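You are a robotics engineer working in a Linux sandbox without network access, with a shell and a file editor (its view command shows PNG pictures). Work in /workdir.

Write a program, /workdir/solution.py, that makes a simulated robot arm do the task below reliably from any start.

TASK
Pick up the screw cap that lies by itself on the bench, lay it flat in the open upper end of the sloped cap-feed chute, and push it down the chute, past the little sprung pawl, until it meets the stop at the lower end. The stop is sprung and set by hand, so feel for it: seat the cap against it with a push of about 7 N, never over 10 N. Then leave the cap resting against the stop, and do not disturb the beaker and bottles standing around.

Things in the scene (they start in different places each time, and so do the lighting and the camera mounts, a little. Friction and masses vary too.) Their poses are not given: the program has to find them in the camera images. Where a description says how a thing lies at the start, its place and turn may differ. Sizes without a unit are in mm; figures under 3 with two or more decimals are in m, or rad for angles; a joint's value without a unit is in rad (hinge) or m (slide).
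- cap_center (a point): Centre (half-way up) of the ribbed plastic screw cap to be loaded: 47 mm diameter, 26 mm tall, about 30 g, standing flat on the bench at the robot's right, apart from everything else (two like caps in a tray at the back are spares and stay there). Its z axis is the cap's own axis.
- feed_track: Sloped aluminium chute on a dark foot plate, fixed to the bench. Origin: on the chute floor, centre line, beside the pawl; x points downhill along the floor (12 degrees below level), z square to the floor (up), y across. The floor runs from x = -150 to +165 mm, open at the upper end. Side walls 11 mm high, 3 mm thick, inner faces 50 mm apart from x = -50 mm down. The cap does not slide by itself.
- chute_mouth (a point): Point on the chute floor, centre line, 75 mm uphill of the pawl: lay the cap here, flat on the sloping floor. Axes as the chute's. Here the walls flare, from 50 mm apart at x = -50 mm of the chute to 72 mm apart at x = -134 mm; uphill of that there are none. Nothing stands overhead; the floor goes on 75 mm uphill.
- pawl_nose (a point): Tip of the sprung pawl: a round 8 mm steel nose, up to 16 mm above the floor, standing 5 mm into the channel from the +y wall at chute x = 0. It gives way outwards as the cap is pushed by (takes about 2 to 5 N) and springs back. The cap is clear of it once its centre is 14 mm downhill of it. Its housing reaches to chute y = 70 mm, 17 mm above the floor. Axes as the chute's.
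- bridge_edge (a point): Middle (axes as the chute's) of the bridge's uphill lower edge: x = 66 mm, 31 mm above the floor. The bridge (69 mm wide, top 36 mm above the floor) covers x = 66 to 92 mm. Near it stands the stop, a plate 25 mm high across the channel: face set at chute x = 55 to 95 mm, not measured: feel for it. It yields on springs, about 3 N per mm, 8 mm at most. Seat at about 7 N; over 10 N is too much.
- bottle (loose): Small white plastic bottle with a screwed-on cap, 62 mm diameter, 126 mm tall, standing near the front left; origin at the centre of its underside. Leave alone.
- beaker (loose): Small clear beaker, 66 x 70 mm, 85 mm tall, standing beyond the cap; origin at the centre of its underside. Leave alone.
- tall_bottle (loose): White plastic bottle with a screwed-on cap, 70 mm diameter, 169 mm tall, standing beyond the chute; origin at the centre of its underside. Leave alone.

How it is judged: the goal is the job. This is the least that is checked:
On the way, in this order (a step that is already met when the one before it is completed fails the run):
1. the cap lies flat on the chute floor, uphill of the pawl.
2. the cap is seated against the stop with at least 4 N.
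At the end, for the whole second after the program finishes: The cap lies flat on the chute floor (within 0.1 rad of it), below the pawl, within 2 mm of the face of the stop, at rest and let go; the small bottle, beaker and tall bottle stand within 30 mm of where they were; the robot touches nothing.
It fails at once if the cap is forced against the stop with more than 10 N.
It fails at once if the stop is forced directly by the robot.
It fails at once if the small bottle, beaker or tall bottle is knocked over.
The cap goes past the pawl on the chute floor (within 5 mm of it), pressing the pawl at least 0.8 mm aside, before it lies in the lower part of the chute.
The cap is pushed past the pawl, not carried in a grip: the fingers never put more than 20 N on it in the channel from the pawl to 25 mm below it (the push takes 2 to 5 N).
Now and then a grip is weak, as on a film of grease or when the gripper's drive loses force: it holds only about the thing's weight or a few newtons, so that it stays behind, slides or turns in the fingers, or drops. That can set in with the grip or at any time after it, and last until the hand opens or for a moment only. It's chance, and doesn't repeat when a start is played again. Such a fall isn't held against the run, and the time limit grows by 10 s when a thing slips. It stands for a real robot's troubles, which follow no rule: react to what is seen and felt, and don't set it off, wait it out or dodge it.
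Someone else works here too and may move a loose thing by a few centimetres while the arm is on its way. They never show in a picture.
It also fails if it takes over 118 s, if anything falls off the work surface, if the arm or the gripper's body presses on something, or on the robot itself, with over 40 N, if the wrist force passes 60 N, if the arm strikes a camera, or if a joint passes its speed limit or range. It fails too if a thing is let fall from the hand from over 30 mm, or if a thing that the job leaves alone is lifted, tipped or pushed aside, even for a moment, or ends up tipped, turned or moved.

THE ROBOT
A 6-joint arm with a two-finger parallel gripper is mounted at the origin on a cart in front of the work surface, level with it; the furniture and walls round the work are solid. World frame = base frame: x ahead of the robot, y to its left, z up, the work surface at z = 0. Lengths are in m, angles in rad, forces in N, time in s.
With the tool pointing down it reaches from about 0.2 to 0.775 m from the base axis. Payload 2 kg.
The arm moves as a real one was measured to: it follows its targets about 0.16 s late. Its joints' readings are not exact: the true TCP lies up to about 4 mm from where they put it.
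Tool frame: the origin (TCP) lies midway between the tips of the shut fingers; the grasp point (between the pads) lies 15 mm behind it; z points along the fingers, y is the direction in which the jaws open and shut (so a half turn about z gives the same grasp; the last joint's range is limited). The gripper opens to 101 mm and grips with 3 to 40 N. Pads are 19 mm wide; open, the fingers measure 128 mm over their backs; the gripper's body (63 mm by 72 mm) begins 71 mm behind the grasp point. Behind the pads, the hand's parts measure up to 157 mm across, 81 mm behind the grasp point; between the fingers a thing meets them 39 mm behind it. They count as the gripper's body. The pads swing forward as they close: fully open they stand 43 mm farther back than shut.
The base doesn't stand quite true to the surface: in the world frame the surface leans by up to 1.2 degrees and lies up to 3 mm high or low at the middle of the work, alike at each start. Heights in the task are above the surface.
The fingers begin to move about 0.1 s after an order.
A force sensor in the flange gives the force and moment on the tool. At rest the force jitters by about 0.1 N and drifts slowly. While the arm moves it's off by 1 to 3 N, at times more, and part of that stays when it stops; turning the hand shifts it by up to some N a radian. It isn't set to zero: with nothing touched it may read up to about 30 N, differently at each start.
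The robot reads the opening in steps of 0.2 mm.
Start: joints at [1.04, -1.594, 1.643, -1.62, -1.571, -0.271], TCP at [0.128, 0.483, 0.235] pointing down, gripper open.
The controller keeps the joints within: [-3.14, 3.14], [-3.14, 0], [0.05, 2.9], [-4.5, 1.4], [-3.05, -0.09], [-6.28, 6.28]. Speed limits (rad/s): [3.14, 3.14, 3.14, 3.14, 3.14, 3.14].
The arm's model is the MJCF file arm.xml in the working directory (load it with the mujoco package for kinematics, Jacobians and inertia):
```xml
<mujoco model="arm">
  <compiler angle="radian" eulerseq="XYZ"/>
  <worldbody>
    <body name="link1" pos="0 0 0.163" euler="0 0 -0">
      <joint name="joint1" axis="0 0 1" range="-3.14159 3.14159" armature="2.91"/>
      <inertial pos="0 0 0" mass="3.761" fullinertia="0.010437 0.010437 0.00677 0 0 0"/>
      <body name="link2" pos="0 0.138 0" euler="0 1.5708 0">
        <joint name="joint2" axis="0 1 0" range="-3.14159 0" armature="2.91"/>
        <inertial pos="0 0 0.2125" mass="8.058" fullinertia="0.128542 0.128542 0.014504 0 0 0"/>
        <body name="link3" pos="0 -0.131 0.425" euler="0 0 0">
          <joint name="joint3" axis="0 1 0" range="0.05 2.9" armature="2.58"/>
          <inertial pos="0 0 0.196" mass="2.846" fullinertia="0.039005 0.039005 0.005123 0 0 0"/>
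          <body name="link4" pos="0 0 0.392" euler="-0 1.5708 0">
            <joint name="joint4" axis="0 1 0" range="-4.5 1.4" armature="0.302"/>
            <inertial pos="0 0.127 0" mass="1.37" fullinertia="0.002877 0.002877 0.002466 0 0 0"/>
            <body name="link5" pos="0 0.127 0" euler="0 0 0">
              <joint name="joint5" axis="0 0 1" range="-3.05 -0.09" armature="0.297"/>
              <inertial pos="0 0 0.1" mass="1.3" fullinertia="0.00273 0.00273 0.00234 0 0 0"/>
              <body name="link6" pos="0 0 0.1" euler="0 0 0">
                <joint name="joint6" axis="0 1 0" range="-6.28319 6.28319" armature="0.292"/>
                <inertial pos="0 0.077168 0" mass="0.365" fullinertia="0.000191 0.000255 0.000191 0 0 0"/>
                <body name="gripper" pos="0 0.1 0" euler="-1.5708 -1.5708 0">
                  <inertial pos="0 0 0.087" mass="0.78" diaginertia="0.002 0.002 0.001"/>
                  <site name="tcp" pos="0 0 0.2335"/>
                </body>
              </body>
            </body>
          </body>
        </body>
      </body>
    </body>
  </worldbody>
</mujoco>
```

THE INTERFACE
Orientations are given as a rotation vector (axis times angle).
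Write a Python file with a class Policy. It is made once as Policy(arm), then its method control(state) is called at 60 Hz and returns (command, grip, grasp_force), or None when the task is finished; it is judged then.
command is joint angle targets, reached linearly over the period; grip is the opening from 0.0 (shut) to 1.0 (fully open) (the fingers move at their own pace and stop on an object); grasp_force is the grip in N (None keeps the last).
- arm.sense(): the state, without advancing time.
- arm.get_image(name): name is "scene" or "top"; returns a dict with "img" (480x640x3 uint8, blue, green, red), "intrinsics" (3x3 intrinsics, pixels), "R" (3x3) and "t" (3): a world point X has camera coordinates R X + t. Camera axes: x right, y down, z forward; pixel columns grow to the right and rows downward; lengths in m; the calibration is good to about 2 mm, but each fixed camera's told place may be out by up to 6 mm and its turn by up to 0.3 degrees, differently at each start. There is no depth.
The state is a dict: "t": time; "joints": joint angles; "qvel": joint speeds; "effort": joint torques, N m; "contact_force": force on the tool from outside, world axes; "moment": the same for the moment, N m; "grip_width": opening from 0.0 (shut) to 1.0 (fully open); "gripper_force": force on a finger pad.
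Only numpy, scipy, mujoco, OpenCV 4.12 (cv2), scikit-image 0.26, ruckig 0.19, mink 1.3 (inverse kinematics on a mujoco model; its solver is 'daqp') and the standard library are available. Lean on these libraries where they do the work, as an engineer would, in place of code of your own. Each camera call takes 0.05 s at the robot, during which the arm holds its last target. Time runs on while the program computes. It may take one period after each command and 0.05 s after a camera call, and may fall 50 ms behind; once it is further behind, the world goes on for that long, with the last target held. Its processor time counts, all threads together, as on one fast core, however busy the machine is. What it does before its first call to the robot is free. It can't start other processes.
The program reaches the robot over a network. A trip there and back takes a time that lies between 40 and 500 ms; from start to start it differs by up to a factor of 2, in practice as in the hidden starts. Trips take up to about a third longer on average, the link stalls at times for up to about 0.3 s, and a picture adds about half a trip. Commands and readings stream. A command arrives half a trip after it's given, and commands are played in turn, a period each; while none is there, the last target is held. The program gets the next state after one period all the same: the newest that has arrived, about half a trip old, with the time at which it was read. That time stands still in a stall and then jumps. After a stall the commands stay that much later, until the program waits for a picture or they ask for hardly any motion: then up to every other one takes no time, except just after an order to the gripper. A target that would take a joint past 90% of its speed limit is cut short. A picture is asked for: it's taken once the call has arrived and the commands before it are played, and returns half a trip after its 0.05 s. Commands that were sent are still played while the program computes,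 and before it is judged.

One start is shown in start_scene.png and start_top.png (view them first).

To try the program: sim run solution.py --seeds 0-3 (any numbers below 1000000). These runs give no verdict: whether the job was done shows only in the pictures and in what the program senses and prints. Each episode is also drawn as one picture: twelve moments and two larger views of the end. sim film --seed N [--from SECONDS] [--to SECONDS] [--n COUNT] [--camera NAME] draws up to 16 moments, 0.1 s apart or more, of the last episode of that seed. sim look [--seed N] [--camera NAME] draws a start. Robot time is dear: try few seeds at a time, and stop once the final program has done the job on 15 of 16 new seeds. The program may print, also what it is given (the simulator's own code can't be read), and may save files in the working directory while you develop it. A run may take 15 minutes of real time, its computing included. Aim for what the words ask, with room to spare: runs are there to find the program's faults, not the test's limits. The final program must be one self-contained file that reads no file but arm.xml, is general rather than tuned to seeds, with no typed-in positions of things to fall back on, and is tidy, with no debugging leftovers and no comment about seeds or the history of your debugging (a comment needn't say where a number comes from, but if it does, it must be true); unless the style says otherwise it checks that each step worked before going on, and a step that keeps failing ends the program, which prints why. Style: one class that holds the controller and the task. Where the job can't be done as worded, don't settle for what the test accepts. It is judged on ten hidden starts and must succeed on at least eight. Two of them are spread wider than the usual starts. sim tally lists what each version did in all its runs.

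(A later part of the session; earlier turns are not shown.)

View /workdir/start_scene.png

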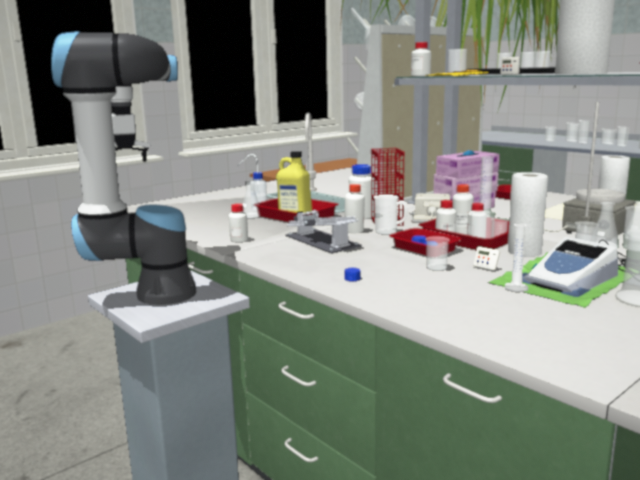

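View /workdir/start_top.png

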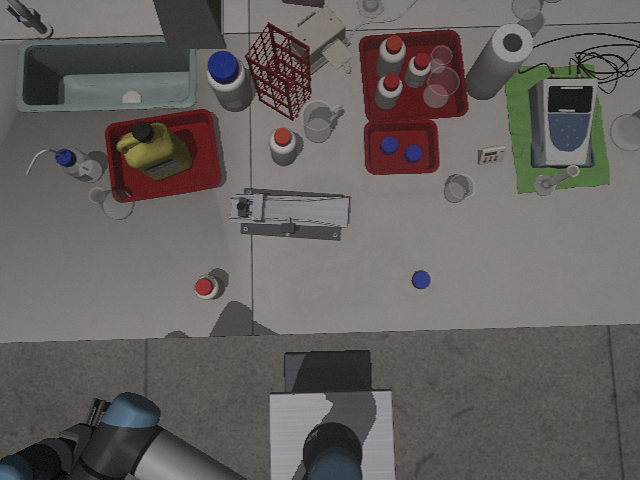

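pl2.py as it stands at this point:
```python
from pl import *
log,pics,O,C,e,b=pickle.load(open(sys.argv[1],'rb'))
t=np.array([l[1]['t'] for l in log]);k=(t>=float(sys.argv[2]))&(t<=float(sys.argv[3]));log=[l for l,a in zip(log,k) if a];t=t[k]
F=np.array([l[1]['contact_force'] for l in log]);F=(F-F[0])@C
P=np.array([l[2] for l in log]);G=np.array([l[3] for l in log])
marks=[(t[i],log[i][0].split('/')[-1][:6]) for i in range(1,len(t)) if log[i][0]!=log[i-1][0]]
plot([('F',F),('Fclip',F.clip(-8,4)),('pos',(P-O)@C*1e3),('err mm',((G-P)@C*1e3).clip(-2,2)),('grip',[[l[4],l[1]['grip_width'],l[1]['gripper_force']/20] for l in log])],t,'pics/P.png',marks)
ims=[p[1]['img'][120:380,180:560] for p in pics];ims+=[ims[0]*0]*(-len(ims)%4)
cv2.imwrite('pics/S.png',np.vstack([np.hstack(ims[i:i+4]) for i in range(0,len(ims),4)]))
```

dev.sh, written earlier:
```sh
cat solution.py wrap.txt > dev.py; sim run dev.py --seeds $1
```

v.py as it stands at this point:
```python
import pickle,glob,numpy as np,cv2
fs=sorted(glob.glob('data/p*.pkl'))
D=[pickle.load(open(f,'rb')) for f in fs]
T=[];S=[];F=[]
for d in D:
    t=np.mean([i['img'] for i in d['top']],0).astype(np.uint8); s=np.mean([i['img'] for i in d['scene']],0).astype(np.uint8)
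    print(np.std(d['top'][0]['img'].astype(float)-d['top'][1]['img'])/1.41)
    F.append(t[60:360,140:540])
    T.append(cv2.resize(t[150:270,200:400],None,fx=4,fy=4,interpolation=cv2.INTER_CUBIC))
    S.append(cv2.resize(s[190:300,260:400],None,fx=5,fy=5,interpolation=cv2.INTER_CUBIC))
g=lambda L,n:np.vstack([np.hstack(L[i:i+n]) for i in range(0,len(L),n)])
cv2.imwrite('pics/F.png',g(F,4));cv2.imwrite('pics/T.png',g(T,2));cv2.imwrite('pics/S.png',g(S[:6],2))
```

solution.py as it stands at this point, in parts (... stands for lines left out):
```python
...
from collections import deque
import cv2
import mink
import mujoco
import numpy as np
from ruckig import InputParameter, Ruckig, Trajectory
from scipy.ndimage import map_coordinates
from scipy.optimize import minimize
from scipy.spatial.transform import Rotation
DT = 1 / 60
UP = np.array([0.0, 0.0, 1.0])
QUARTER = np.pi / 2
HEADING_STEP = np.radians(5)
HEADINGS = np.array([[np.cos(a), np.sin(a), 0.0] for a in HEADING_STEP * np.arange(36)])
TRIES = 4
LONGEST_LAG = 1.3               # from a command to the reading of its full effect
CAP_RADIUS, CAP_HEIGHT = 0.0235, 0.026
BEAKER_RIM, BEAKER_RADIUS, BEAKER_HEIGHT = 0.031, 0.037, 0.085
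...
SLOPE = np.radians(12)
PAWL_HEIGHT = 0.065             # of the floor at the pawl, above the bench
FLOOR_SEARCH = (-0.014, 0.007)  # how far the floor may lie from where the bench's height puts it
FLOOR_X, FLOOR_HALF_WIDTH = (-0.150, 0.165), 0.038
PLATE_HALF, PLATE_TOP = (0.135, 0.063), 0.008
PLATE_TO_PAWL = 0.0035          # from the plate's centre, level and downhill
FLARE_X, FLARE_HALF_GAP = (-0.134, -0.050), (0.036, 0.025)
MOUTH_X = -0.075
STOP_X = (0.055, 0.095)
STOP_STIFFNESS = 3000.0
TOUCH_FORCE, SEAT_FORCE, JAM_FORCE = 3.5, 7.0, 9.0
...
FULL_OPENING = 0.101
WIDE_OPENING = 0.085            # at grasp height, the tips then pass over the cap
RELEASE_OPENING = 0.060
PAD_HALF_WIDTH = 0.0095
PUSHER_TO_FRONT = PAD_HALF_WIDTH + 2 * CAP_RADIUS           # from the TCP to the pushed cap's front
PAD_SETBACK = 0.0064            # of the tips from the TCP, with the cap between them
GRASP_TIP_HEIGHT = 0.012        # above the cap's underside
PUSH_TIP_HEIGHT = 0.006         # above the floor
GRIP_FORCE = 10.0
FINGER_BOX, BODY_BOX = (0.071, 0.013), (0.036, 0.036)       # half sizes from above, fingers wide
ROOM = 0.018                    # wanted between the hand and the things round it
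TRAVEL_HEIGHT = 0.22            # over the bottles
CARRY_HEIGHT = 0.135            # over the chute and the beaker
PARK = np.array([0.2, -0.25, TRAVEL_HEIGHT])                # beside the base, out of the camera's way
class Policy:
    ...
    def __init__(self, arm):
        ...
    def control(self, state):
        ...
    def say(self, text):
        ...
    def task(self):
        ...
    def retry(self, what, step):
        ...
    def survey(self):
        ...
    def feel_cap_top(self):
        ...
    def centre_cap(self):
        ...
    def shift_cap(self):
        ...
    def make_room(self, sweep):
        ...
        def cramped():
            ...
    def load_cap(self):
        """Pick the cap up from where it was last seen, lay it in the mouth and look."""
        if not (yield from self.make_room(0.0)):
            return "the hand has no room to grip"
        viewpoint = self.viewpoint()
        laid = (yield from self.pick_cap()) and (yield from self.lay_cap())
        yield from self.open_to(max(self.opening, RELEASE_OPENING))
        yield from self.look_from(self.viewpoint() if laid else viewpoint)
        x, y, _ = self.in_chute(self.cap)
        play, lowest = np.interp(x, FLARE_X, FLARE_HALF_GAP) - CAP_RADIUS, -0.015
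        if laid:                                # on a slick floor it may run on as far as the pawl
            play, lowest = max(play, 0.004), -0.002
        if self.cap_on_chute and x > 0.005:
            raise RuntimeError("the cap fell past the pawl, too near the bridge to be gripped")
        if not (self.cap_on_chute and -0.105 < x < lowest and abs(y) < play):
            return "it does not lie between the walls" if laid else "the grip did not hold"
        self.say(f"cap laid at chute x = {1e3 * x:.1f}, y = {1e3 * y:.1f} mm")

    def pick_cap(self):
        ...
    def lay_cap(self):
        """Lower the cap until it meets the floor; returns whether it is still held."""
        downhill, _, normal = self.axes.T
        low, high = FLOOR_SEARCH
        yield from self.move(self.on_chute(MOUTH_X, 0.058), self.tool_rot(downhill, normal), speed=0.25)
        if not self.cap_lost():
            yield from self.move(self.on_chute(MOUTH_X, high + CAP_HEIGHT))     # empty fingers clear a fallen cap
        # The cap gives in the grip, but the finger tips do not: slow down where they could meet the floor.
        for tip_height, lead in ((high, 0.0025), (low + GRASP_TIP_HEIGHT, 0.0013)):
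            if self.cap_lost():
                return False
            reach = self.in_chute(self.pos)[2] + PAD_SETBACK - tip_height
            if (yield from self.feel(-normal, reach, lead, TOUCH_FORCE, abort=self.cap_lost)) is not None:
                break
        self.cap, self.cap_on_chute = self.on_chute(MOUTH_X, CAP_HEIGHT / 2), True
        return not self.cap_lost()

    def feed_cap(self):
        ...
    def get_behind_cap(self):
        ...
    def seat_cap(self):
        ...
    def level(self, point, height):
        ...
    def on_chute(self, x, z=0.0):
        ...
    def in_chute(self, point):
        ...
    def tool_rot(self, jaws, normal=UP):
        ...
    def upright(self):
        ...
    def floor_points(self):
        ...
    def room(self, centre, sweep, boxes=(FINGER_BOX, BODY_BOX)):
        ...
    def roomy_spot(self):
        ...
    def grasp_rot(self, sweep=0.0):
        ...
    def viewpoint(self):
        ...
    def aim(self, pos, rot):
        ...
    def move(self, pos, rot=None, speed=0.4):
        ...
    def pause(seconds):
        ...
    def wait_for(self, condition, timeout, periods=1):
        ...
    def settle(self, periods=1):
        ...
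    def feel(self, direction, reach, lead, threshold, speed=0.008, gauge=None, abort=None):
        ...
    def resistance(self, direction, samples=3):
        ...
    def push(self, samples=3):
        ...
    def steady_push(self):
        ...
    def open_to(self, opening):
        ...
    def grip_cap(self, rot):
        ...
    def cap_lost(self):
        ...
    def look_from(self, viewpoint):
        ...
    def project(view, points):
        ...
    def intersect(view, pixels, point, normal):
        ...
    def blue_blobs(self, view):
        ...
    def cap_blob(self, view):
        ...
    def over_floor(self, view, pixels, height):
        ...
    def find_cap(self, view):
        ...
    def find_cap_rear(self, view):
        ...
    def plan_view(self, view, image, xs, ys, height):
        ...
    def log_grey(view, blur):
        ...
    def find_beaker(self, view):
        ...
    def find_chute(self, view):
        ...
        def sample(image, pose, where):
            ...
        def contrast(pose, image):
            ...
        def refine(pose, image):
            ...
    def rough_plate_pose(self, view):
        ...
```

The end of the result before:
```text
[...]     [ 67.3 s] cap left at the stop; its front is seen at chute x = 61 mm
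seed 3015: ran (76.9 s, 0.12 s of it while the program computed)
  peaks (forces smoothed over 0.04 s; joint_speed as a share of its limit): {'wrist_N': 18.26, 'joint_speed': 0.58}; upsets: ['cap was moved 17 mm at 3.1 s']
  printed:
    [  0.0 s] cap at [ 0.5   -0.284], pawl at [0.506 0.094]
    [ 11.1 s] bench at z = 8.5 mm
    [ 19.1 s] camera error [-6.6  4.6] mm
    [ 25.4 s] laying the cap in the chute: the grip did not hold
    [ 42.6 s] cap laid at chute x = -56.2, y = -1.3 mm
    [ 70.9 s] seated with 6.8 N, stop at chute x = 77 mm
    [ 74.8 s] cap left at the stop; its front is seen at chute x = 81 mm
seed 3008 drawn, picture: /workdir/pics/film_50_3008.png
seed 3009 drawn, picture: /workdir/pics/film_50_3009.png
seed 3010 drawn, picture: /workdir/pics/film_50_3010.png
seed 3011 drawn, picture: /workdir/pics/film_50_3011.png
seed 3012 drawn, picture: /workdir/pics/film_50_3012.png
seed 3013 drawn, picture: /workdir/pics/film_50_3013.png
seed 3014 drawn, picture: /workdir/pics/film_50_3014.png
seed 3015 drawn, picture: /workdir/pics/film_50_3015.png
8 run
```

```bash
cd /workdir; python - <<'E'
import cv2,glob,numpy as np
L=[]
for s in range(3000,3016):
    f=glob.glob(f'pics/film_*_{s}.png')[0];im=cv2.imread(f)[675:,:600][100:310,150:460]
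    im=cv2.resize(im,None,fx=1.5,fy=1.5,interpolation=cv2.INTER_CUBIC);cv2.putText(im,str(s),(5,20),0,.7,(0,255,255),2);L.append(im)
cv2.imwrite('pics/T.png',np.vstack([np.hstack(L[i:i+4]) for i in range(0,16,4)]))
s=open('solution.py').read()
a='''            if (yield from self.feel(-normal, reach, lead, TOUCH_FORCE, abort=self.cap_lost)) is not None:
'''
assert a in s
s=s.replace(a,'''            touch = yield from self.feel(-normal, reach, lead, TOUCH_FORCE, abort=self.cap_lost)
            if touch is not None:
                yield from self.move(touch, speed=0.01)
                yield from self.pause(0.5)
''')
open('dev.py','w').write(s+open('wrap.txt').read())
E
sim tally; sim run dev.py --seeds 3002,3004,3000 | tee out.txt;  python pl2.py $(grep -o 'data/e.*pkl' out.txt|head -1) 31 39
```

View /workdir/pics/T.png

View /workdir/pics/P.png

```text
version 1, probe.py: 8 runs, on seeds 0-7; peak wrist force 0 N, highest fall 0 mm, largest shift of a thing to be left alone 0 mm
version 2, exp1.py: 1 runs, on seeds 1; peak wrist force 28 N, highest fall 0 mm, largest shift of a thing to be left alone 0 mm
version 3, dev.py: 2 runs, on seeds 0-1; peak wrist force 16 N, highest fall 0 mm, largest shift of a thing to be left alone 0 mm
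version 4, dev.py: 4 runs, on seeds 2-5; peak wrist force 24 N, highest fall 0 mm, largest shift of a thing to be left alone 0 mm
version 5, dev.py: 4 runs, on seeds 0-3; peak wrist force 91 N, highest fall 109 mm, largest shift of a thing to be left alone 0 mm
version 6, dev.py: 6 runs, on seeds 0-1,3,113,138,166; peak wrist force 23 N, highest fall 70 mm, largest shift of a thing to be left alone 1 mm
version 7, solution.py: 8 runs, on seeds 2000-2007; peak wrist force 26 N, highest fall 1 mm, largest shift of a thing to be left alone 1 mm
version 8, dev.py: 1 runs, on seeds 2004; peak wrist force 20 N, highest fall 0 mm, largest shift of a thing to be left alone 0 mm
version 9, solution.py as it stands: 16 runs, on seeds 3000-3015; peak wrist force 24 N, highest fall 1 mm, largest shift of a thing to be left alone 1 mm
seed 3002: ran (67.32 s, 0.23 s of it while the program computed)
  peaks (forces smoothed over 0.04 s; joint_speed as a share of its limit): {'wrist_N': 22.49, 'joint_speed': 0.72}
  printed:
    [  0.0 s] cap at [ 0.5  -0.16], pawl at [0.524 0.145]
    [ 12.0 s] bench at z = 6.5 mm
    [ 20.1 s] camera error [-1.2  2.7] mm
    [ 37.5 s] cap laid at chute x = -69.6, y = -0.3 mm
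    [ 61.3 s] seated with 6.8 N, stop at chute x = 59 mm
    [ 65.1 s] cap left at the stop; its front is seen at chute x = 60 mm
    data/e1495.pkl
seed 3004: ran (64.41 s, 0.14 s of it while the program computed)
  peaks (forces smoothed over 0.04 s; joint_speed as a share of its limit): {'wrist_N': 13.52, 'joint_speed': 0.57}
  printed:
    [  0.0 s] cap at [ 0.528 -0.355], pawl at [0.661 0.08 ]
    [ 10.2 s] bench at z = 10.7 mm
    [ 18.0 s] camera error [3.  2.4] mm
    [ 35.2 s] cap laid at chute x = -69.6, y = -0.4 mm
    [ 58.6 s] seated with 6.6 N, stop at chute x = 63 mm
    [ 62.4 s] cap left at the stop; its front is seen at chute x = 65 mm
    data/e2870.pkl
seed 3000: ran (74.68 s, 0.19 s of it while the program computed)
  peaks (forces smoothed over 0.04 s; joint_speed as a share of its limit): {'wrist_N': 24.48, 'joint_speed': 0.75}; upsets: ['cap was moved 17 mm at 3.4 s']
  printed:
    [  0.0 s] cap at [ 0.349 -0.234], pawl at [ 0.499 -0.062]
    [ 14.6 s] bench at z = 4.8 mm
    [ 23.6 s] camera error [-1.5  4.2] mm
    [ 42.6 s] cap laid at chute x = -68.3, y = -0.4 mm
    [ 68.4 s] seated with 6.7 N, stop at chute x = 62 mm
    [ 72.3 s] cap left at the stop; its front is seen at chute x = 64 mm
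    data/e3692.pkl
seed 3000 drawn, picture: /workdir/pics/film_53_3000.png
seed 3002 drawn, picture: /workdir/pics/film_53_3002.png
seed 3004 drawn, picture: /workdir/pics/film_53_3004.png
3 run
```

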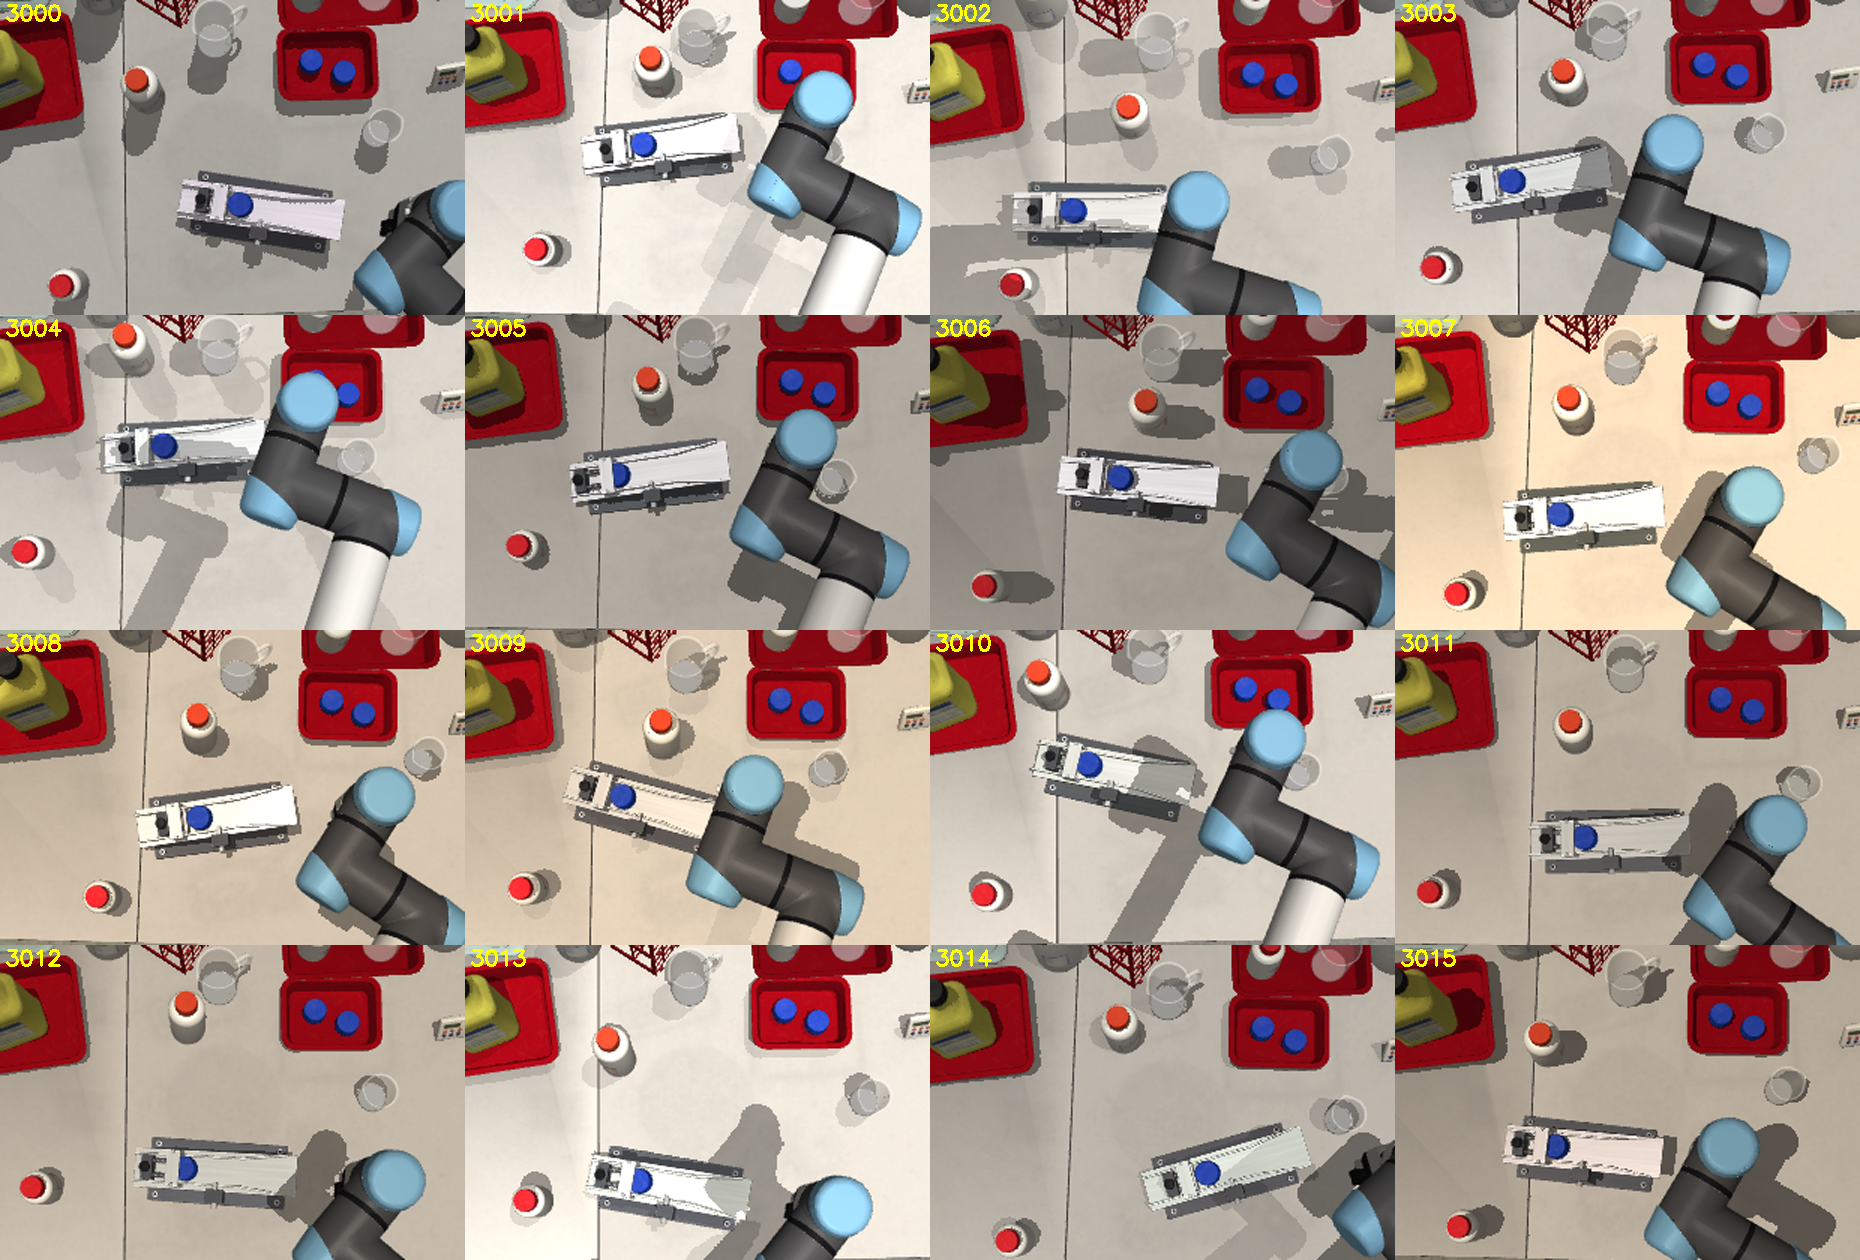

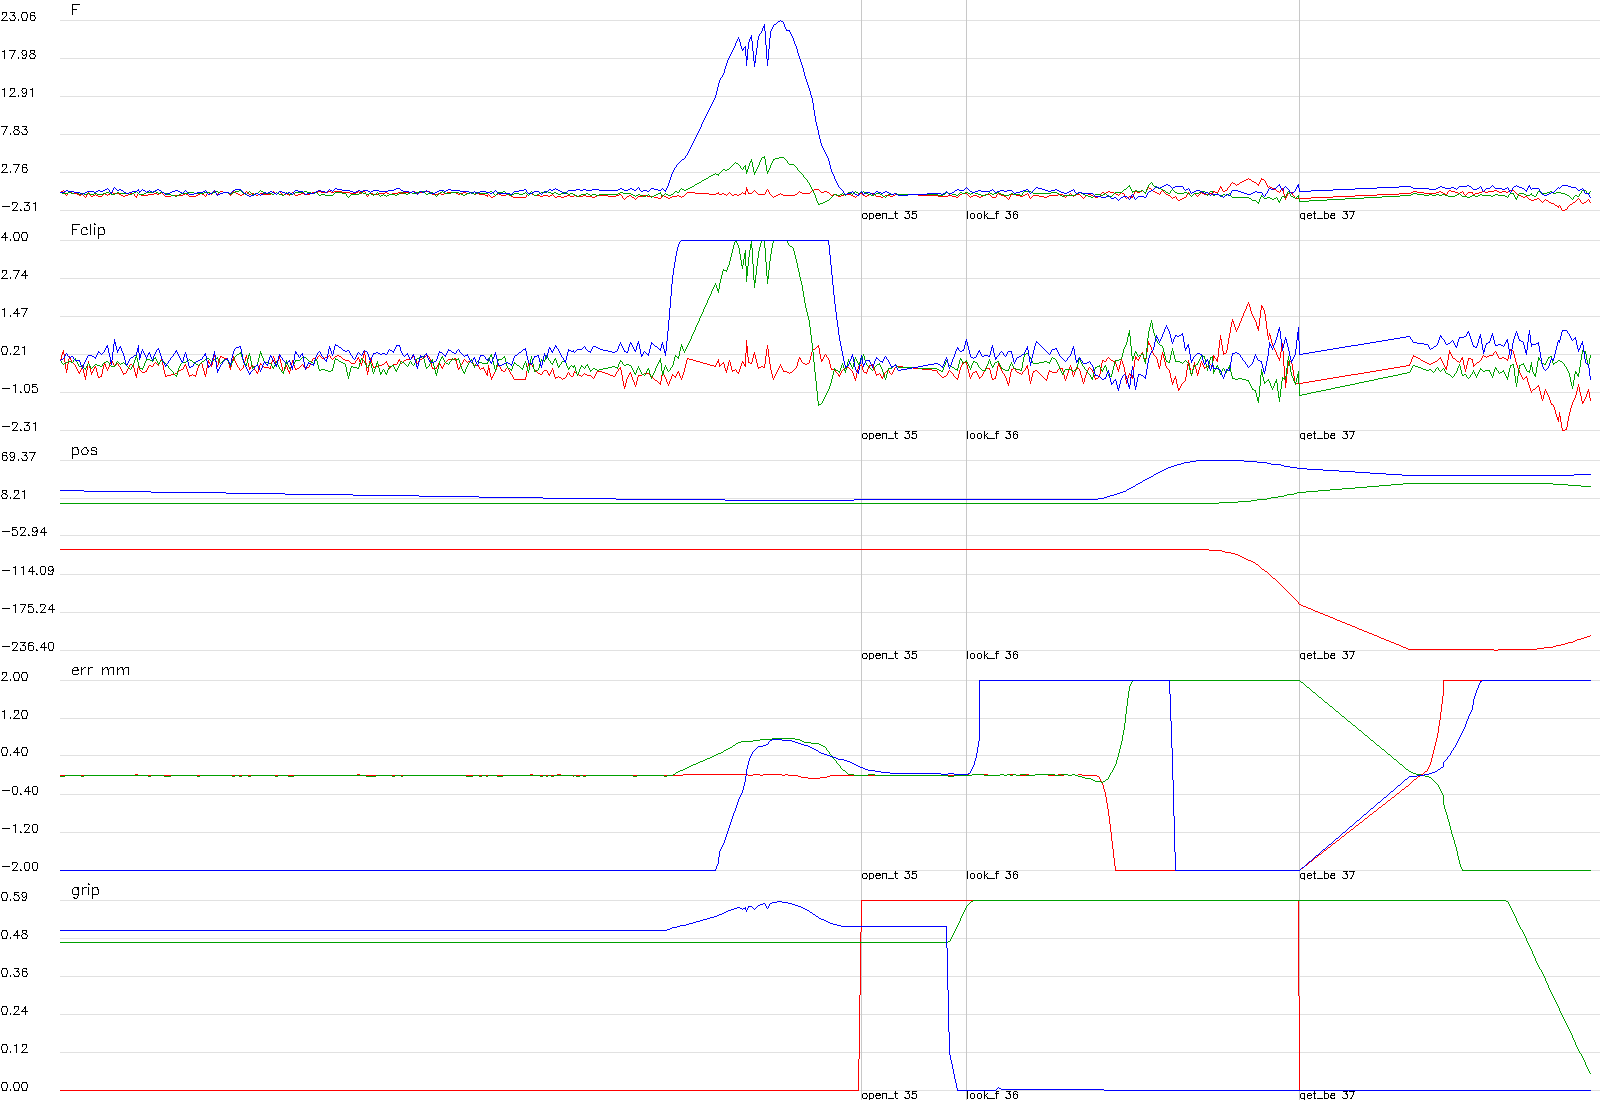

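```bash
cd /workdir; cat > e9.py <<'E'
exec(open('ed.py').read())
rep('''            if (yield from self.feel(-normal, reach, lead, TOUCH_FORCE, abort=self.cap_lost)) is not None:
''','''            touch = yield from self.feel(-normal, reach, lead, TOUCH_FORCE, abort=self.cap_lost)
            if touch is not None:
                yield from self.move(touch, speed=0.01)     # unload, or the release flicks the cap
                yield from self.pause(0.5)
''')
rep("# on a slick floor it may run on as far as the pawl","# once let go it may run on as far as the pawl")
open('solution.py','w').write(s)
E
python e9.py
for sd in 113 138 166; do (cat solution.py wrap.txt; cat <<E
_B=Policy
class Policy(_B):
    # $sd
    def find_beaker(s,v):
        super().find_beaker(v); s.say(f'beaker {s.beaker} cap {s.cap} room {s.room(s.cap,0).max():.3f} {s.room(s.cap,QUARTER).max():.3f}')
    def lay_cap(s):
        raise RuntimeError('cut')
        yield
E
) > dev$sd.py; sim run dev$sd.py --seeds $sd; done; sim tally | tail -5
```

```text
seed 113: ran (36.86 s, 0.29 s of it while the program computed)
  peaks (forces smoothed over 0.04 s; joint_speed as a share of its limit): {'wrist_N': 16.92, 'joint_speed': 0.61}
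  printed:
    [  0.0 s] beaker [ 0.62890524 -0.34927195  0.        ] cap [ 0.56090524 -0.30327195  0.013     ] room 0.009 -0.006
    [  0.0 s] cap at [ 0.561 -0.303], pawl at [ 0.583 -0.058]
    [  4.3 s] beaker [ 0.62890524 -0.34927195  0.        ] cap [ 0.56090524 -0.30327195  0.013     ] room 0.009 -0.006
    [ 10.3 s] bench at z = 10.4 mm
    [ 10.3 s] moving the cap clear of its neighbours
    [ 16.3 s] beaker [ 0.62929607 -0.34988762  0.        ] cap [ 0.51329607 -0.29988762  0.02335029] room 0.041 0.029
    [ 24.5 s] beaker [ 0.62836794 -0.34869291  0.        ] cap [ 0.51836794 -0.29869291  0.02335029] room 0.037 0.026
    [ 24.5 s] camera error [5.1 1.2] mm
    [ 30.7 s] beaker [ 0.62428015 -0.35009102  0.        ] cap [ 0.51335202 -0.29889631  0.02335029] room 0.037 0.026
    [ 30.7 s] laying the cap in the chute: the grip did not hold
    [ 35.3 s] giving up: cut
    data/e2803.pkl
seed 113 drawn, picture: /workdir/pics/film_54_113.png
1 run
seed 138: ran (31.64 s, 0.1 s of it while the program computed)
  peaks (forces smoothed over 0.04 s; joint_speed as a share of its limit): {'wrist_N': 14.7, 'joint_speed': 0.57}
  printed:
    [  0.0 s] beaker [ 0.64270774 -0.27635531  0.        ] cap [ 0.58670774 -0.19835531  0.013     ] room 0.023 0.008
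    [  0.0 s] cap at [ 0.587 -0.198], pawl at [0.495 0.004]
    [  4.0 s] beaker [ 0.64478089 -0.27600449  0.        ] cap [ 0.58678089 -0.19800449  0.013     ] room 0.024 0.009
    [ 10.7 s] bench at z = 8.9 mm
    [ 10.7 s] moving the cap clear of its neighbours
    [ 17.0 s] beaker [ 0.64470296 -0.27507189  0.        ] cap [ 0.50670296 -0.24507189  0.02193414] room 0.052 0.032
    [ 25.7 s] beaker [ 0.64438449 -0.27643867  0.        ] cap [ 0.50838449 -0.25243867  0.02193414] room 0.053 0.033
    [ 25.7 s] camera error [ 1.7 -7.4] mm
    [ 30.0 s] giving up: cut
    data/e0076.pkl
seed 138 drawn, picture: /workdir/pics/film_55_138.png
1 run
seed 166: ran (31.62 s, 0.15 s of it while the program computed)
  peaks (forces smoothed over 0.04 s; joint_speed as a share of its limit): {'wrist_N': 15.67, 'joint_speed': 0.57}; upsets: ['cap was moved 27 mm at 3.1 s']
  printed:
    [  0.0 s] beaker [ 0.63427761 -0.28518138  0.        ] cap [ 0.53027761 -0.27718138  0.013     ] room 0.006 0.000
    [  0.0 s] cap at [ 0.53  -0.277], pawl at [ 0.535 -0.074]
    [  4.3 s] beaker [ 0.63406864 -0.28541431  0.        ] cap [ 0.51606864 -0.25741431  0.013     ] room 0.001 0.000
    [ 10.8 s] bench at z = 8.6 mm
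    [ 10.8 s] moving the cap clear of its neighbours
    [ 16.9 s] beaker [ 0.63420542 -0.28492836  0.        ] cap [ 0.47820542 -0.31492836  0.02159373] room 0.058 0.041
    [ 25.7 s] beaker [ 0.635337   -0.28395658  0.        ] cap [ 0.475337   -0.31595658  0.02159373] room 0.060 0.043
    [ 25.7 s] camera error [-2.9 -1. ] mm
    [ 30.0 s] giving up: cut
    data/e0798.pkl
seed 166 drawn, picture: /workdir/pics/film_56_166.png
1 run
version 10, dev.py: 3 runs, on seeds 3000,3002,3004; peak wrist force 24 N, highest fall 0 mm, largest shift of a thing to be left alone 0 mm
version 11, dev113.py: 1 runs, on seeds 113; peak wrist force 17 N, highest fall 1 mm, largest shift of a thing to be left alone 1 mm
version 12, dev138.py: 1 runs, on seeds 138; peak wrist force 15 N, highest fall 0 mm, largest shift of a thing to be left alone 0 mm
version 13, dev166.py: 1 runs, on seeds 166; peak wrist force 16 N, highest fall 0 mm, largest shift of a thing to be left alone 0 mm
The program as it stands hasn't run.
```

```bash
cd /workdir; cat > idle.py <<'E'
class Policy:
    def __init__(s,a): s.q=None
    def control(s,st):
        if s.q is None: s.q=st['joints']
        return None if st['t']>8 else (s.q,1.,None)
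E
sim run idle.py --seeds 113; sim tally | tail -2; python pl2.py data/e2803.pkl 5 32; python - <<'E'
import pickle,cv2,numpy as np
log,pics,*_=pickle.load(open('data/e2803.pkl','rb'))
L=[cv2.resize(p[1]['img'][160:250,410:500],None,fx=4,fy=4,interpolation=0) for p in pics]
Dd=[np.clip(128+4*(l.astype(int)-L[0]),0,255).astype(np.uint8) for l in L]
cv2.imwrite('pics/S.png',np.vstack([np.hstack(L),np.hstack(Dd)]))
E
```

View /workdir/pics/S.png

```text
seed 113: ran (9.64 s)
  peaks (forces smoothed over 0.04 s; joint_speed as a share of its limit): {'wrist_N': 0.03, 'joint_speed': 0.0}
seed 113 drawn, picture: /workdir/pics/film_57_113.png
1 run
version 14, idle.py: 1 runs, on seeds 113; peak wrist force 0 N, highest fall 0 mm, largest shift of a thing to be left alone 1 mm
The program as it stands hasn't run.
```

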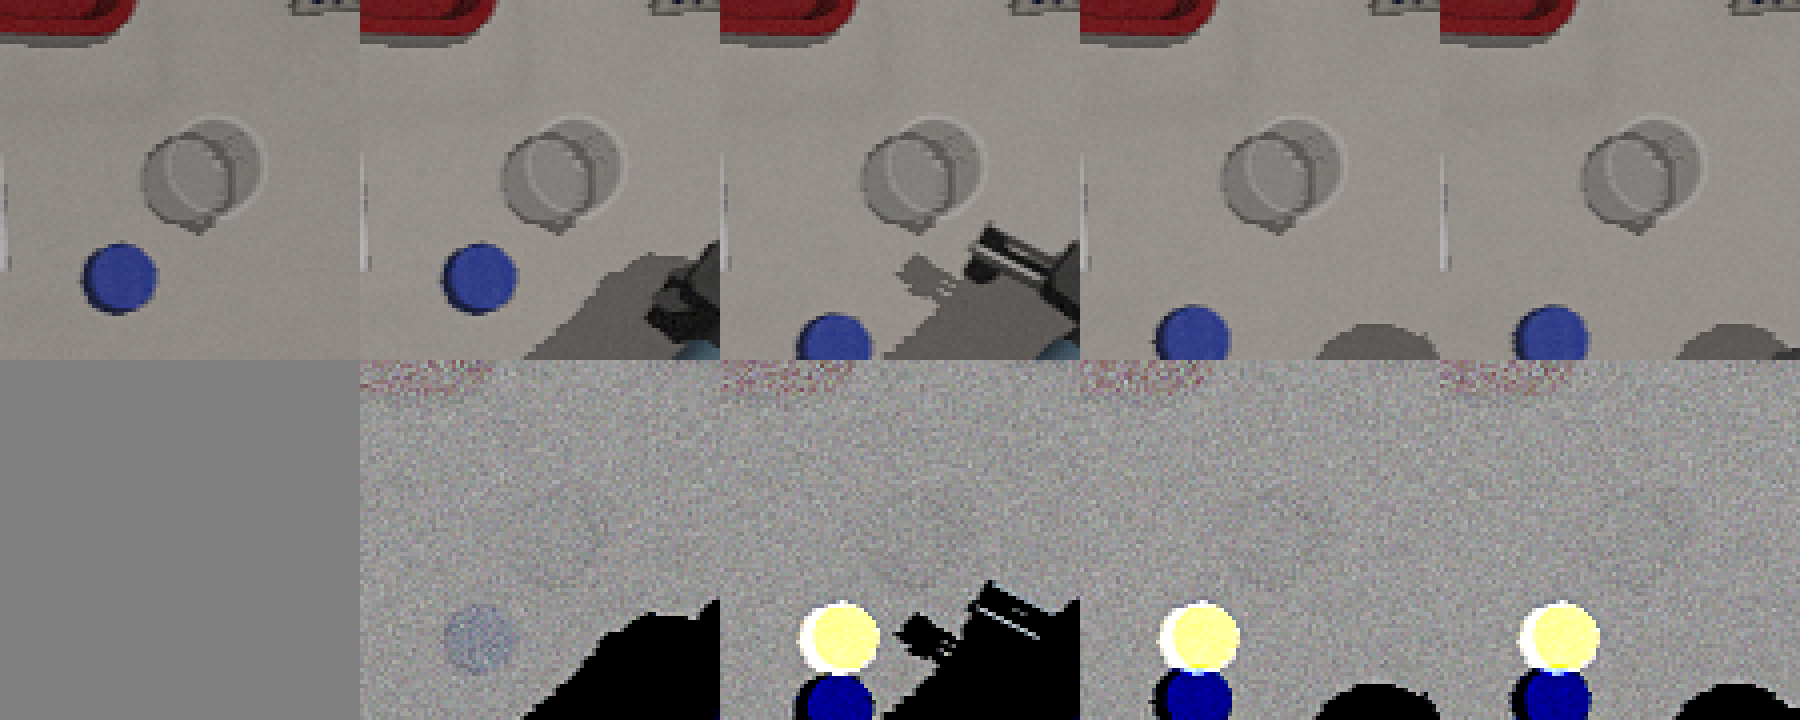

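```bash
cd /workdir; md5sum solution.py; grep -c DBG solution.py; sim run solution.py --seeds 4000-4015 | grep -v drawn; sim tally | tail -1; python - <<'E'
import cv2,glob,numpy as np
L=[]
for s in range(4000,4016):
    f=glob.glob(f'pics/film_*_{s}.png')[0];im=cv2.imread(f)[675:,:600][100:310,150:460]
    im=cv2.resize(im,None,fx=1.5,fy=1.5,interpolation=cv2.INTER_CUBIC);cv2.putText(im,str(s),(5,20),0,.7,(0,255,255),2);L.append(im)
cv2.imwrite('pics/T.png',np.vstack([np.hstack(L[i:i+4]) for i in range(0,16,4)]))
E
```

View /workdir/pics/T.png

```text
4a4fe3c4aa45645c5de58d31d0a7d8d5  solution.py
0
seed 4000: ran (89.43 s, 0.15 s of it while the program computed)
  peaks (forces smoothed over 0.04 s; joint_speed as a share of its limit): {'wrist_N': 20.17, 'joint_speed': 0.58}; upsets: ['cap was moved 28 mm at 4.7 s']
  printed:
    [  0.0 s] cap at [ 0.555 -0.277], pawl at [0.452 0.172]
    [ 11.8 s] bench at z = 10.2 mm
    [ 11.8 s] moving the cap clear of its neighbours
    [ 28.1 s] camera error [-3.7 -4. ] mm
    [ 51.1 s] cap laid at chute x = -75.5, y = -1.4 mm
    [ 83.0 s] seated with 6.9 N, stop at chute x = 63 mm
    [ 87.1 s] cap left at the stop; its front is seen at chute x = 67 mm
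seed 4001: ran (77.75 s, 0.17 s of it while the program computed)
  peaks (forces smoothed over 0.04 s; joint_speed as a share of its limit): {'wrist_N': 20.11, 'joint_speed': 0.72}
  printed:
    [  0.0 s] cap at [ 0.562 -0.247], pawl at [0.507 0.099]
    [ 11.6 s] bench at z = 9.3 mm
    [ 11.6 s] moving the cap clear of its neighbours
    [ 26.9 s] camera error [3.7 3. ] mm
    [ 45.8 s] cap laid at chute x = -75.5, y = 1.5 mm
    [ 71.6 s] seated with 6.9 N, stop at chute x = 53 mm
    [ 75.6 s] cap left at the stop; its front is seen at chute x = 56 mm
seed 4002: ran (74.97 s, 0.16 s of it while the program computed)
  peaks (forces smoothed over 0.04 s; joint_speed as a share of its limit): {'wrist_N': 15.93, 'joint_speed': 0.6}; upsets: ['cap was moved 17 mm at 3.1 s']
  printed:
    [  0.0 s] cap at [ 0.488 -0.347], pawl at [0.546 0.064]
    [ 10.3 s] bench at z = 10.1 mm
    [ 10.3 s] moving the cap clear of its neighbours
    [ 24.3 s] camera error [-0.4 -8.6] mm
    [ 30.7 s] laying the cap in the chute: the grip did not hold
    [ 47.7 s] cap laid at chute x = -73.2, y = 0.1 mm
    [ 69.2 s] seated with 6.7 N, stop at chute x = 53 mm
    [ 73.0 s] cap left at the stop; its front is seen at chute x = 57 mm
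seed 4003: ran (73.13 s, 0.16 s of it while the program computed)
  peaks (forces smoothed over 0.04 s; joint_speed as a share of its limit): {'wrist_N': 22.15, 'joint_speed': 0.6}
  printed:
    [  0.0 s] cap at [ 0.375 -0.374], pawl at [0.592 0.134]
    [ 11.7 s] bench at z = 8.2 mm
    [ 20.1 s] camera error [-9.  -5.8] mm
    [ 39.0 s] cap laid at chute x = -69.4, y = -0.9 mm
    [ 67.1 s] seated with 7.0 N, stop at chute x = 75 mm
    [ 71.1 s] cap left at the stop; its front is seen at chute x = 80 mm
seed 4004: ran (71.27 s, 0.14 s of it while the program computed)
  peaks (forces smoothed over 0.04 s; joint_speed as a share of its limit): {'wrist_N': 20.58, 'joint_speed': 0.69}; upsets: ['cap was moved 32 mm at 2.9 s']
  printed:
    [  0.0 s] cap at [ 0.47  -0.155], pawl at [0.6   0.046]
    [ 11.9 s] bench at z = 6.3 mm
    [ 20.2 s] camera error [0.5 0.7] mm
    [ 42.7 s] cap laid at chute x = -74.0, y = -0.3 mm
    [ 65.3 s] seated with 6.7 N, stop at chute x = 57 mm
    [ 69.2 s] cap left at the stop; its front is seen at chute x = 59 mm
seed 4005: ran (75.99 s, 0.16 s of it while the program computed)
  peaks (forces smoothed over 0.04 s; joint_speed as a share of its limit): {'wrist_N': 23.45, 'joint_speed': 0.57}
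  printed:
    [  0.0 s] cap at [ 0.552 -0.444], pawl at [ 0.46  -0.055]
    [  9.9 s] bench at z = 12.9 mm
    [ 17.9 s] camera error [ 2.5 -9.8] mm
    [ 37.5 s] cap laid at chute x = -71.8, y = -1.3 mm
    [ 70.1 s] seated with 6.8 N, stop at chute x = 82 mm
    [ 74.0 s] cap left at the stop; its front is seen at chute x = 88 mm
seed 4006: ran (84.34 s, 0.14 s of it while the program computed)
  peaks (forces smoothed over 0.04 s; joint_speed as a share of its limit): {'wrist_N': 18.26, 'joint_speed': 0.57}
  printed:
    [  0.0 s] cap at [ 0.481 -0.385], pawl at [ 0.524 -0.028]
    [ 12.0 s] bench at z = 10.4 mm
    [ 20.8 s] camera error [-2.   1.9] mm
    [ 41.0 s] cap laid at chute x = -74.4, y = -1.2 mm
    [ 78.0 s] seated with 6.8 N, stop at chute x = 89 mm
    [ 82.1 s] cap left at the stop; its front is seen at chute x = 94 mm
seed 4007: ran (76.32 s, 0.13 s of it while the program computed)
  peaks (forces smoothed over 0.04 s; joint_speed as a share of its limit): {'wrist_N': 19.65, 'joint_speed': 0.73}; upsets: ['cap was moved 26 mm at 3.3 s']
  printed:
    [  0.0 s] cap at [ 0.422 -0.288], pawl at [0.482 0.179]
    [ 13.4 s] bench at z = 6.8 mm
    [ 22.3 s] camera error [-6.7 -4.7] mm
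    [ 42.6 s] cap laid at chute x = -75.5, y = -1.4 mm
    [ 70.1 s] seated with 6.6 N, stop at chute x = 63 mm
    [ 74.1 s] cap left at the stop; its front is seen at chute x = 64 mm
seed 4008: ran (67.24 s, 0.1 s of it while the program computed)
  peaks (forces smoothed over 0.04 s; joint_speed as a share of its limit): {'wrist_N': 22.18, 'joint_speed': 0.72}; upsets: ['cap was moved 23 mm at 4.1 s']
  printed:
    [  0.0 s] cap at [ 0.395 -0.314], pawl at [0.501 0.113]
    [ 10.9 s] bench at z = 6.7 mm
    [ 18.6 s] camera error [-2.8  1. ] mm
    [ 35.0 s] cap laid at chute x = -72.5, y = -1.7 mm
    [ 61.4 s] seated with 6.8 N, stop at chute x = 83 mm
    [ 65.3 s] cap left at the stop; its front is seen at chute x = 84 mm
seed 4009: ran (82.48 s, 0.13 s of it while the program computed)
  peaks (forces smoothed over 0.04 s; joint_speed as a share of its limit): {'wrist_N': 22.01, 'joint_speed': 0.57}
  printed:
    [  0.0 s] cap at [ 0.459 -0.351], pawl at [0.438 0.16 ]
    [ 12.1 s] bench at z = 9.3 mm
    [ 20.6 s] camera error [ 0.4 -2.5] mm
    [ 42.2 s] cap laid at chute x = -69.1, y = -0.7 mm
    [ 76.3 s] seated with 6.8 N, stop at chute x = 82 mm
    [ 80.3 s] cap left at the stop; its front is seen at chute x = 86 mm
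seed 4010: ran (70.23 s, 0.12 s of it while the program computed)
  peaks (forces smoothed over 0.04 s; joint_speed as a share of its limit): {'wrist_N': 25.43, 'joint_speed': 0.69}; upsets: ['cap was moved 19 mm at 3.2 s']
  printed:
    [  0.0 s] cap at [ 0.392 -0.323], pawl at [ 0.558 -0.041]
    [ 12.6 s] bench at z = 7.0 mm
    [ 21.2 s] camera error [-3.9 -5.2] mm
    [ 38.9 s] cap laid at chute x = -75.4, y = -1.0 mm
    [ 64.0 s] seated with 6.7 N, stop at chute x = 58 mm
    [ 68.0 s] cap left at the stop; its front is seen at chute x = 58 mm
seed 4011: ran (75.66 s, 0.13 s of it while the program computed)
  peaks (forces smoothed over 0.04 s; joint_speed as a share of its limit): {'wrist_N': 18.66, 'joint_speed': 0.72}; upsets: ['cap was moved 21 mm at 4.5 s']
  printed:
    [  0.0 s] cap at [ 0.379 -0.441], pawl at [0.484 0.18 ]
    [ 10.8 s] bench at z = 10.2 mm
    [ 18.8 s] camera error [ 0.8 -1.7] mm
    [ 39.1 s] cap laid at chute x = -73.8, y = -0.1 mm
    [ 69.7 s] seated with 6.9 N, stop at chute x = 82 mm
    [ 73.6 s] cap left at the stop; its front is seen at chute x = 88 mm
seed 4012: ran (76.55 s, 0.13 s of it while the program computed)
  peaks (forces smoothed over 0.04 s; joint_speed as a share of its limit): {'wrist_N': 20.23, 'joint_speed': 0.57}
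  printed:
    [  0.0 s] cap at [ 0.549 -0.375], pawl at [ 0.488 -0.023]
    [ 10.0 s] bench at z = 11.5 mm
    [ 10.0 s] moving the cap clear of its neighbours
    [ 24.1 s] camera error [ 7.4 -5. ] mm
    [ 41.9 s] cap laid at chute x = -73.5, y = 2.3 mm
    [ 70.8 s] seated with 6.8 N, stop at chute x = 82 mm
    [ 74.7 s] cap left at the stop; its front is seen at chute x = 86 mm
seed 4013: ran (71.04 s, 0.12 s of it while the program computed)
  peaks (forces smoothed over 0.04 s; joint_speed as a share of its limit): {'wrist_N': 21.83, 'joint_speed': 0.57}
  printed:
    [  0.0 s] cap at [ 0.363 -0.241], pawl at [0.525 0.056]
    [ 12.0 s] bench at z = 5.3 mm
    [ 20.1 s] camera error [-3.9 -4.3] mm
    [ 36.5 s] cap laid at chute x = -68.2, y = -0.5 mm
    [ 65.2 s] seated with 6.7 N, stop at chute x = 92 mm
    [ 69.1 s] cap left at the stop; its front is seen at chute x = 95 mm
seed 4014: ran (79.58 s, 0.12 s of it while the program computed)
  peaks (forces smoothed over 0.04 s; joint_speed as a share of its limit): {'wrist_N': 22.46, 'joint_speed': 0.74}; upsets: ['cap was moved 34 mm at 4.3 s']
  printed:
    [  0.0 s] cap at [ 0.521 -0.31 ], pawl at [0.463 0.078]
    [ 10.9 s] bench at z = 10.4 mm
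    [ 10.9 s] moving the cap clear of its neighbours
    [ 25.6 s] camera error [ 7.  -8.3] mm
    [ 44.8 s] cap laid at chute x = -72.9, y = 0.3 mm
    [ 73.6 s] seated with 6.7 N, stop at chute x = 76 mm
    [ 77.6 s] cap left at the stop; its front is seen at chute x = 81 mm
seed 4015: ran (79.89 s, 0.13 s of it while the program computed)
  peaks (forces smoothed over 0.04 s; joint_speed as a share of its limit): {'wrist_N': 23.51, 'joint_speed': 0.72}
  printed:
    [  0.0 s] cap at [ 0.533 -0.34 ], pawl at [0.478 0.023]
    [ 12.7 s] bench at z = 10.5 mm
    [ 22.0 s] camera error [ 0.6 -4.6] mm
    [ 43.7 s] cap laid at chute x = -68.8, y = 0.3 mm
    [ 73.4 s] seated with 6.8 N, stop at chute x = 58 mm
    [ 77.4 s] cap left at the stop; its front is seen at chute x = 61 mm
16 run
version 15, solution.py as it stands: 16 runs, on seeds 4000-4015; peak wrist force 25 N, highest fall 1 mm, largest shift of a thing to be left alone 1 mm
```

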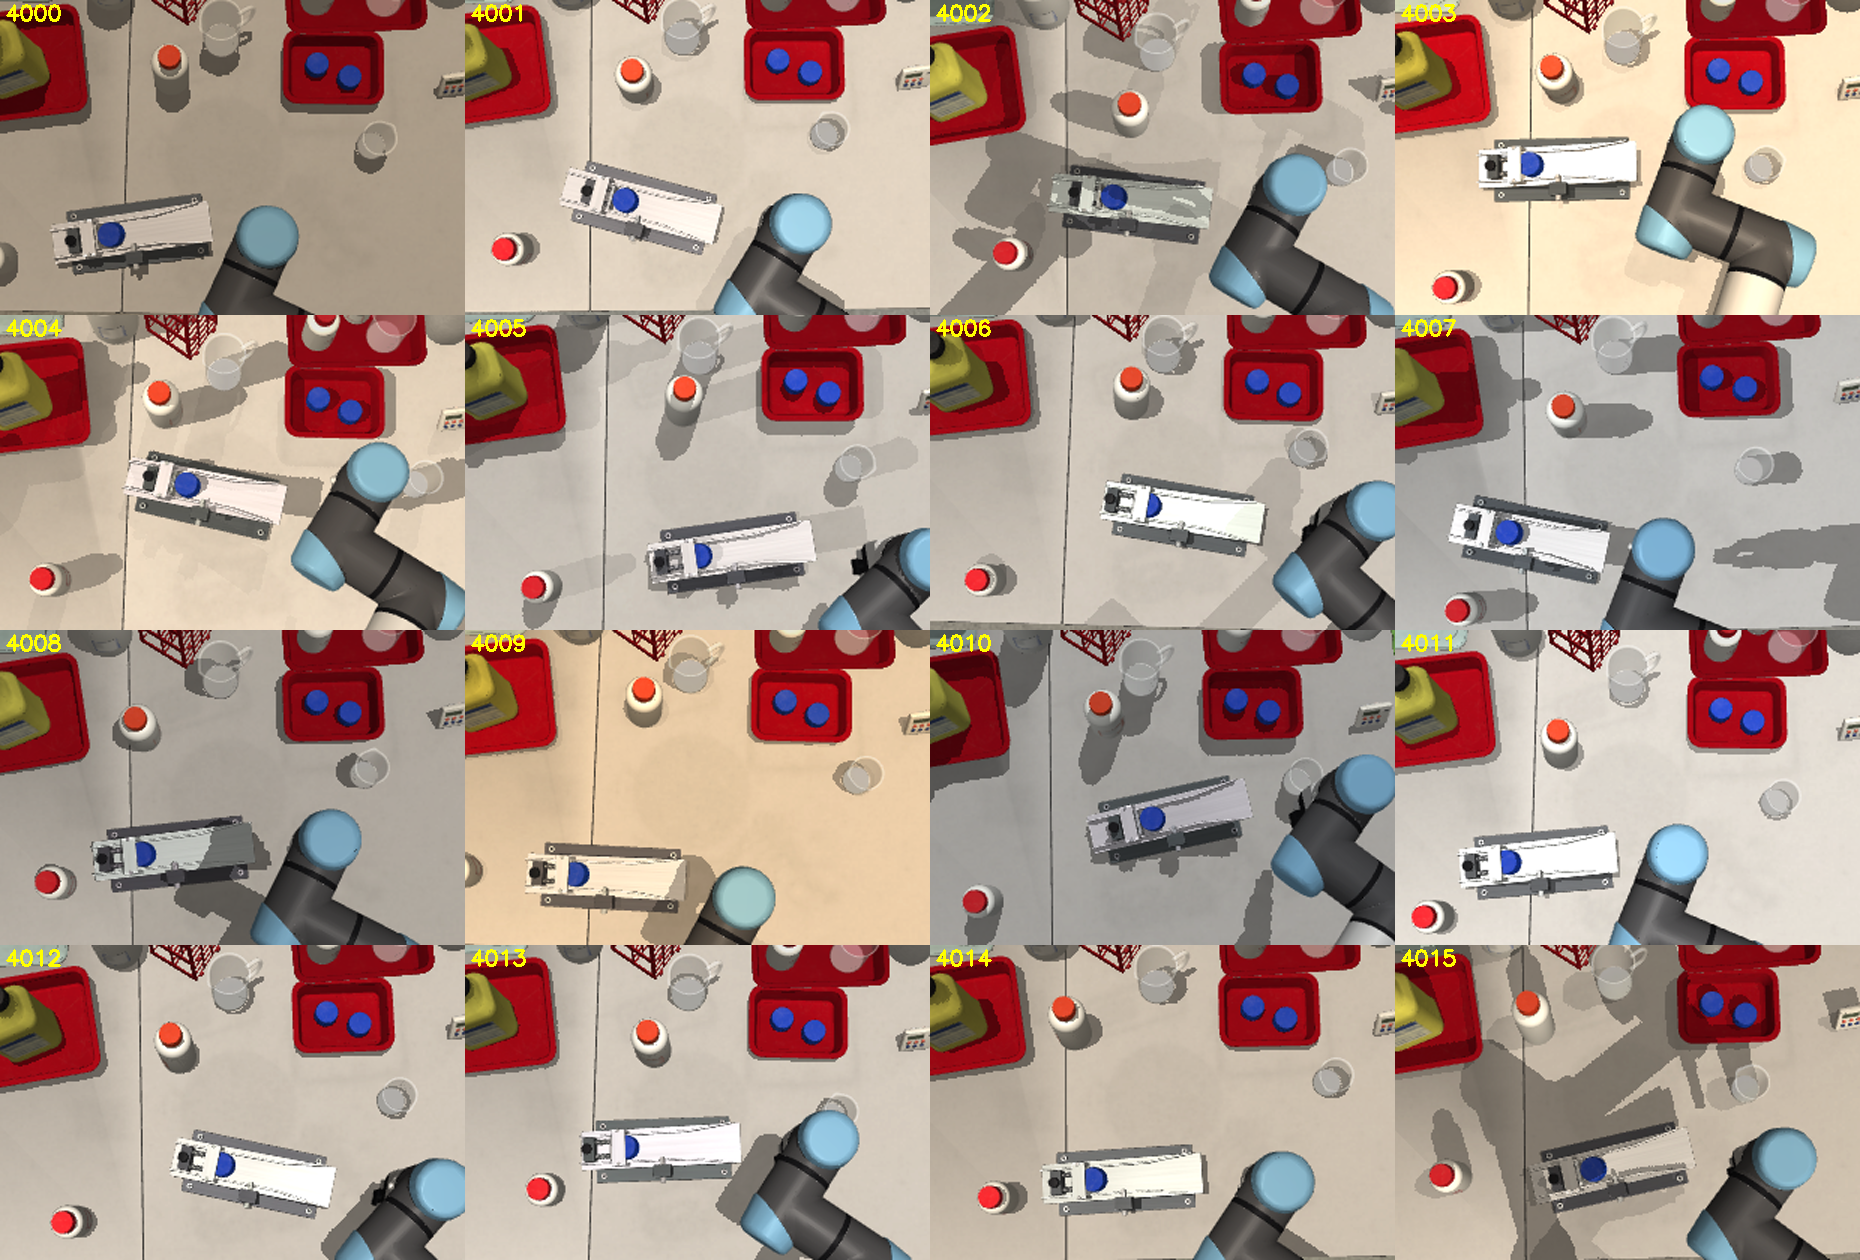

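```bash
cd /workdir; mkdir -p scratch; mv core.py exp1.py probe.py idle.py dev*.py dev.sh e[0-9].py ed.py v*.py t*.py pl*.py pad.py *.txt data looks scratch/; rm -rf __pycache__; ls; md5sum solution.py
```

```text
arm.xml
pics
scratch
solution.py
start_scene.png
start_top.png
4a4fe3c4aa45645c5de58d31d0a7d8d5  solution.py
```

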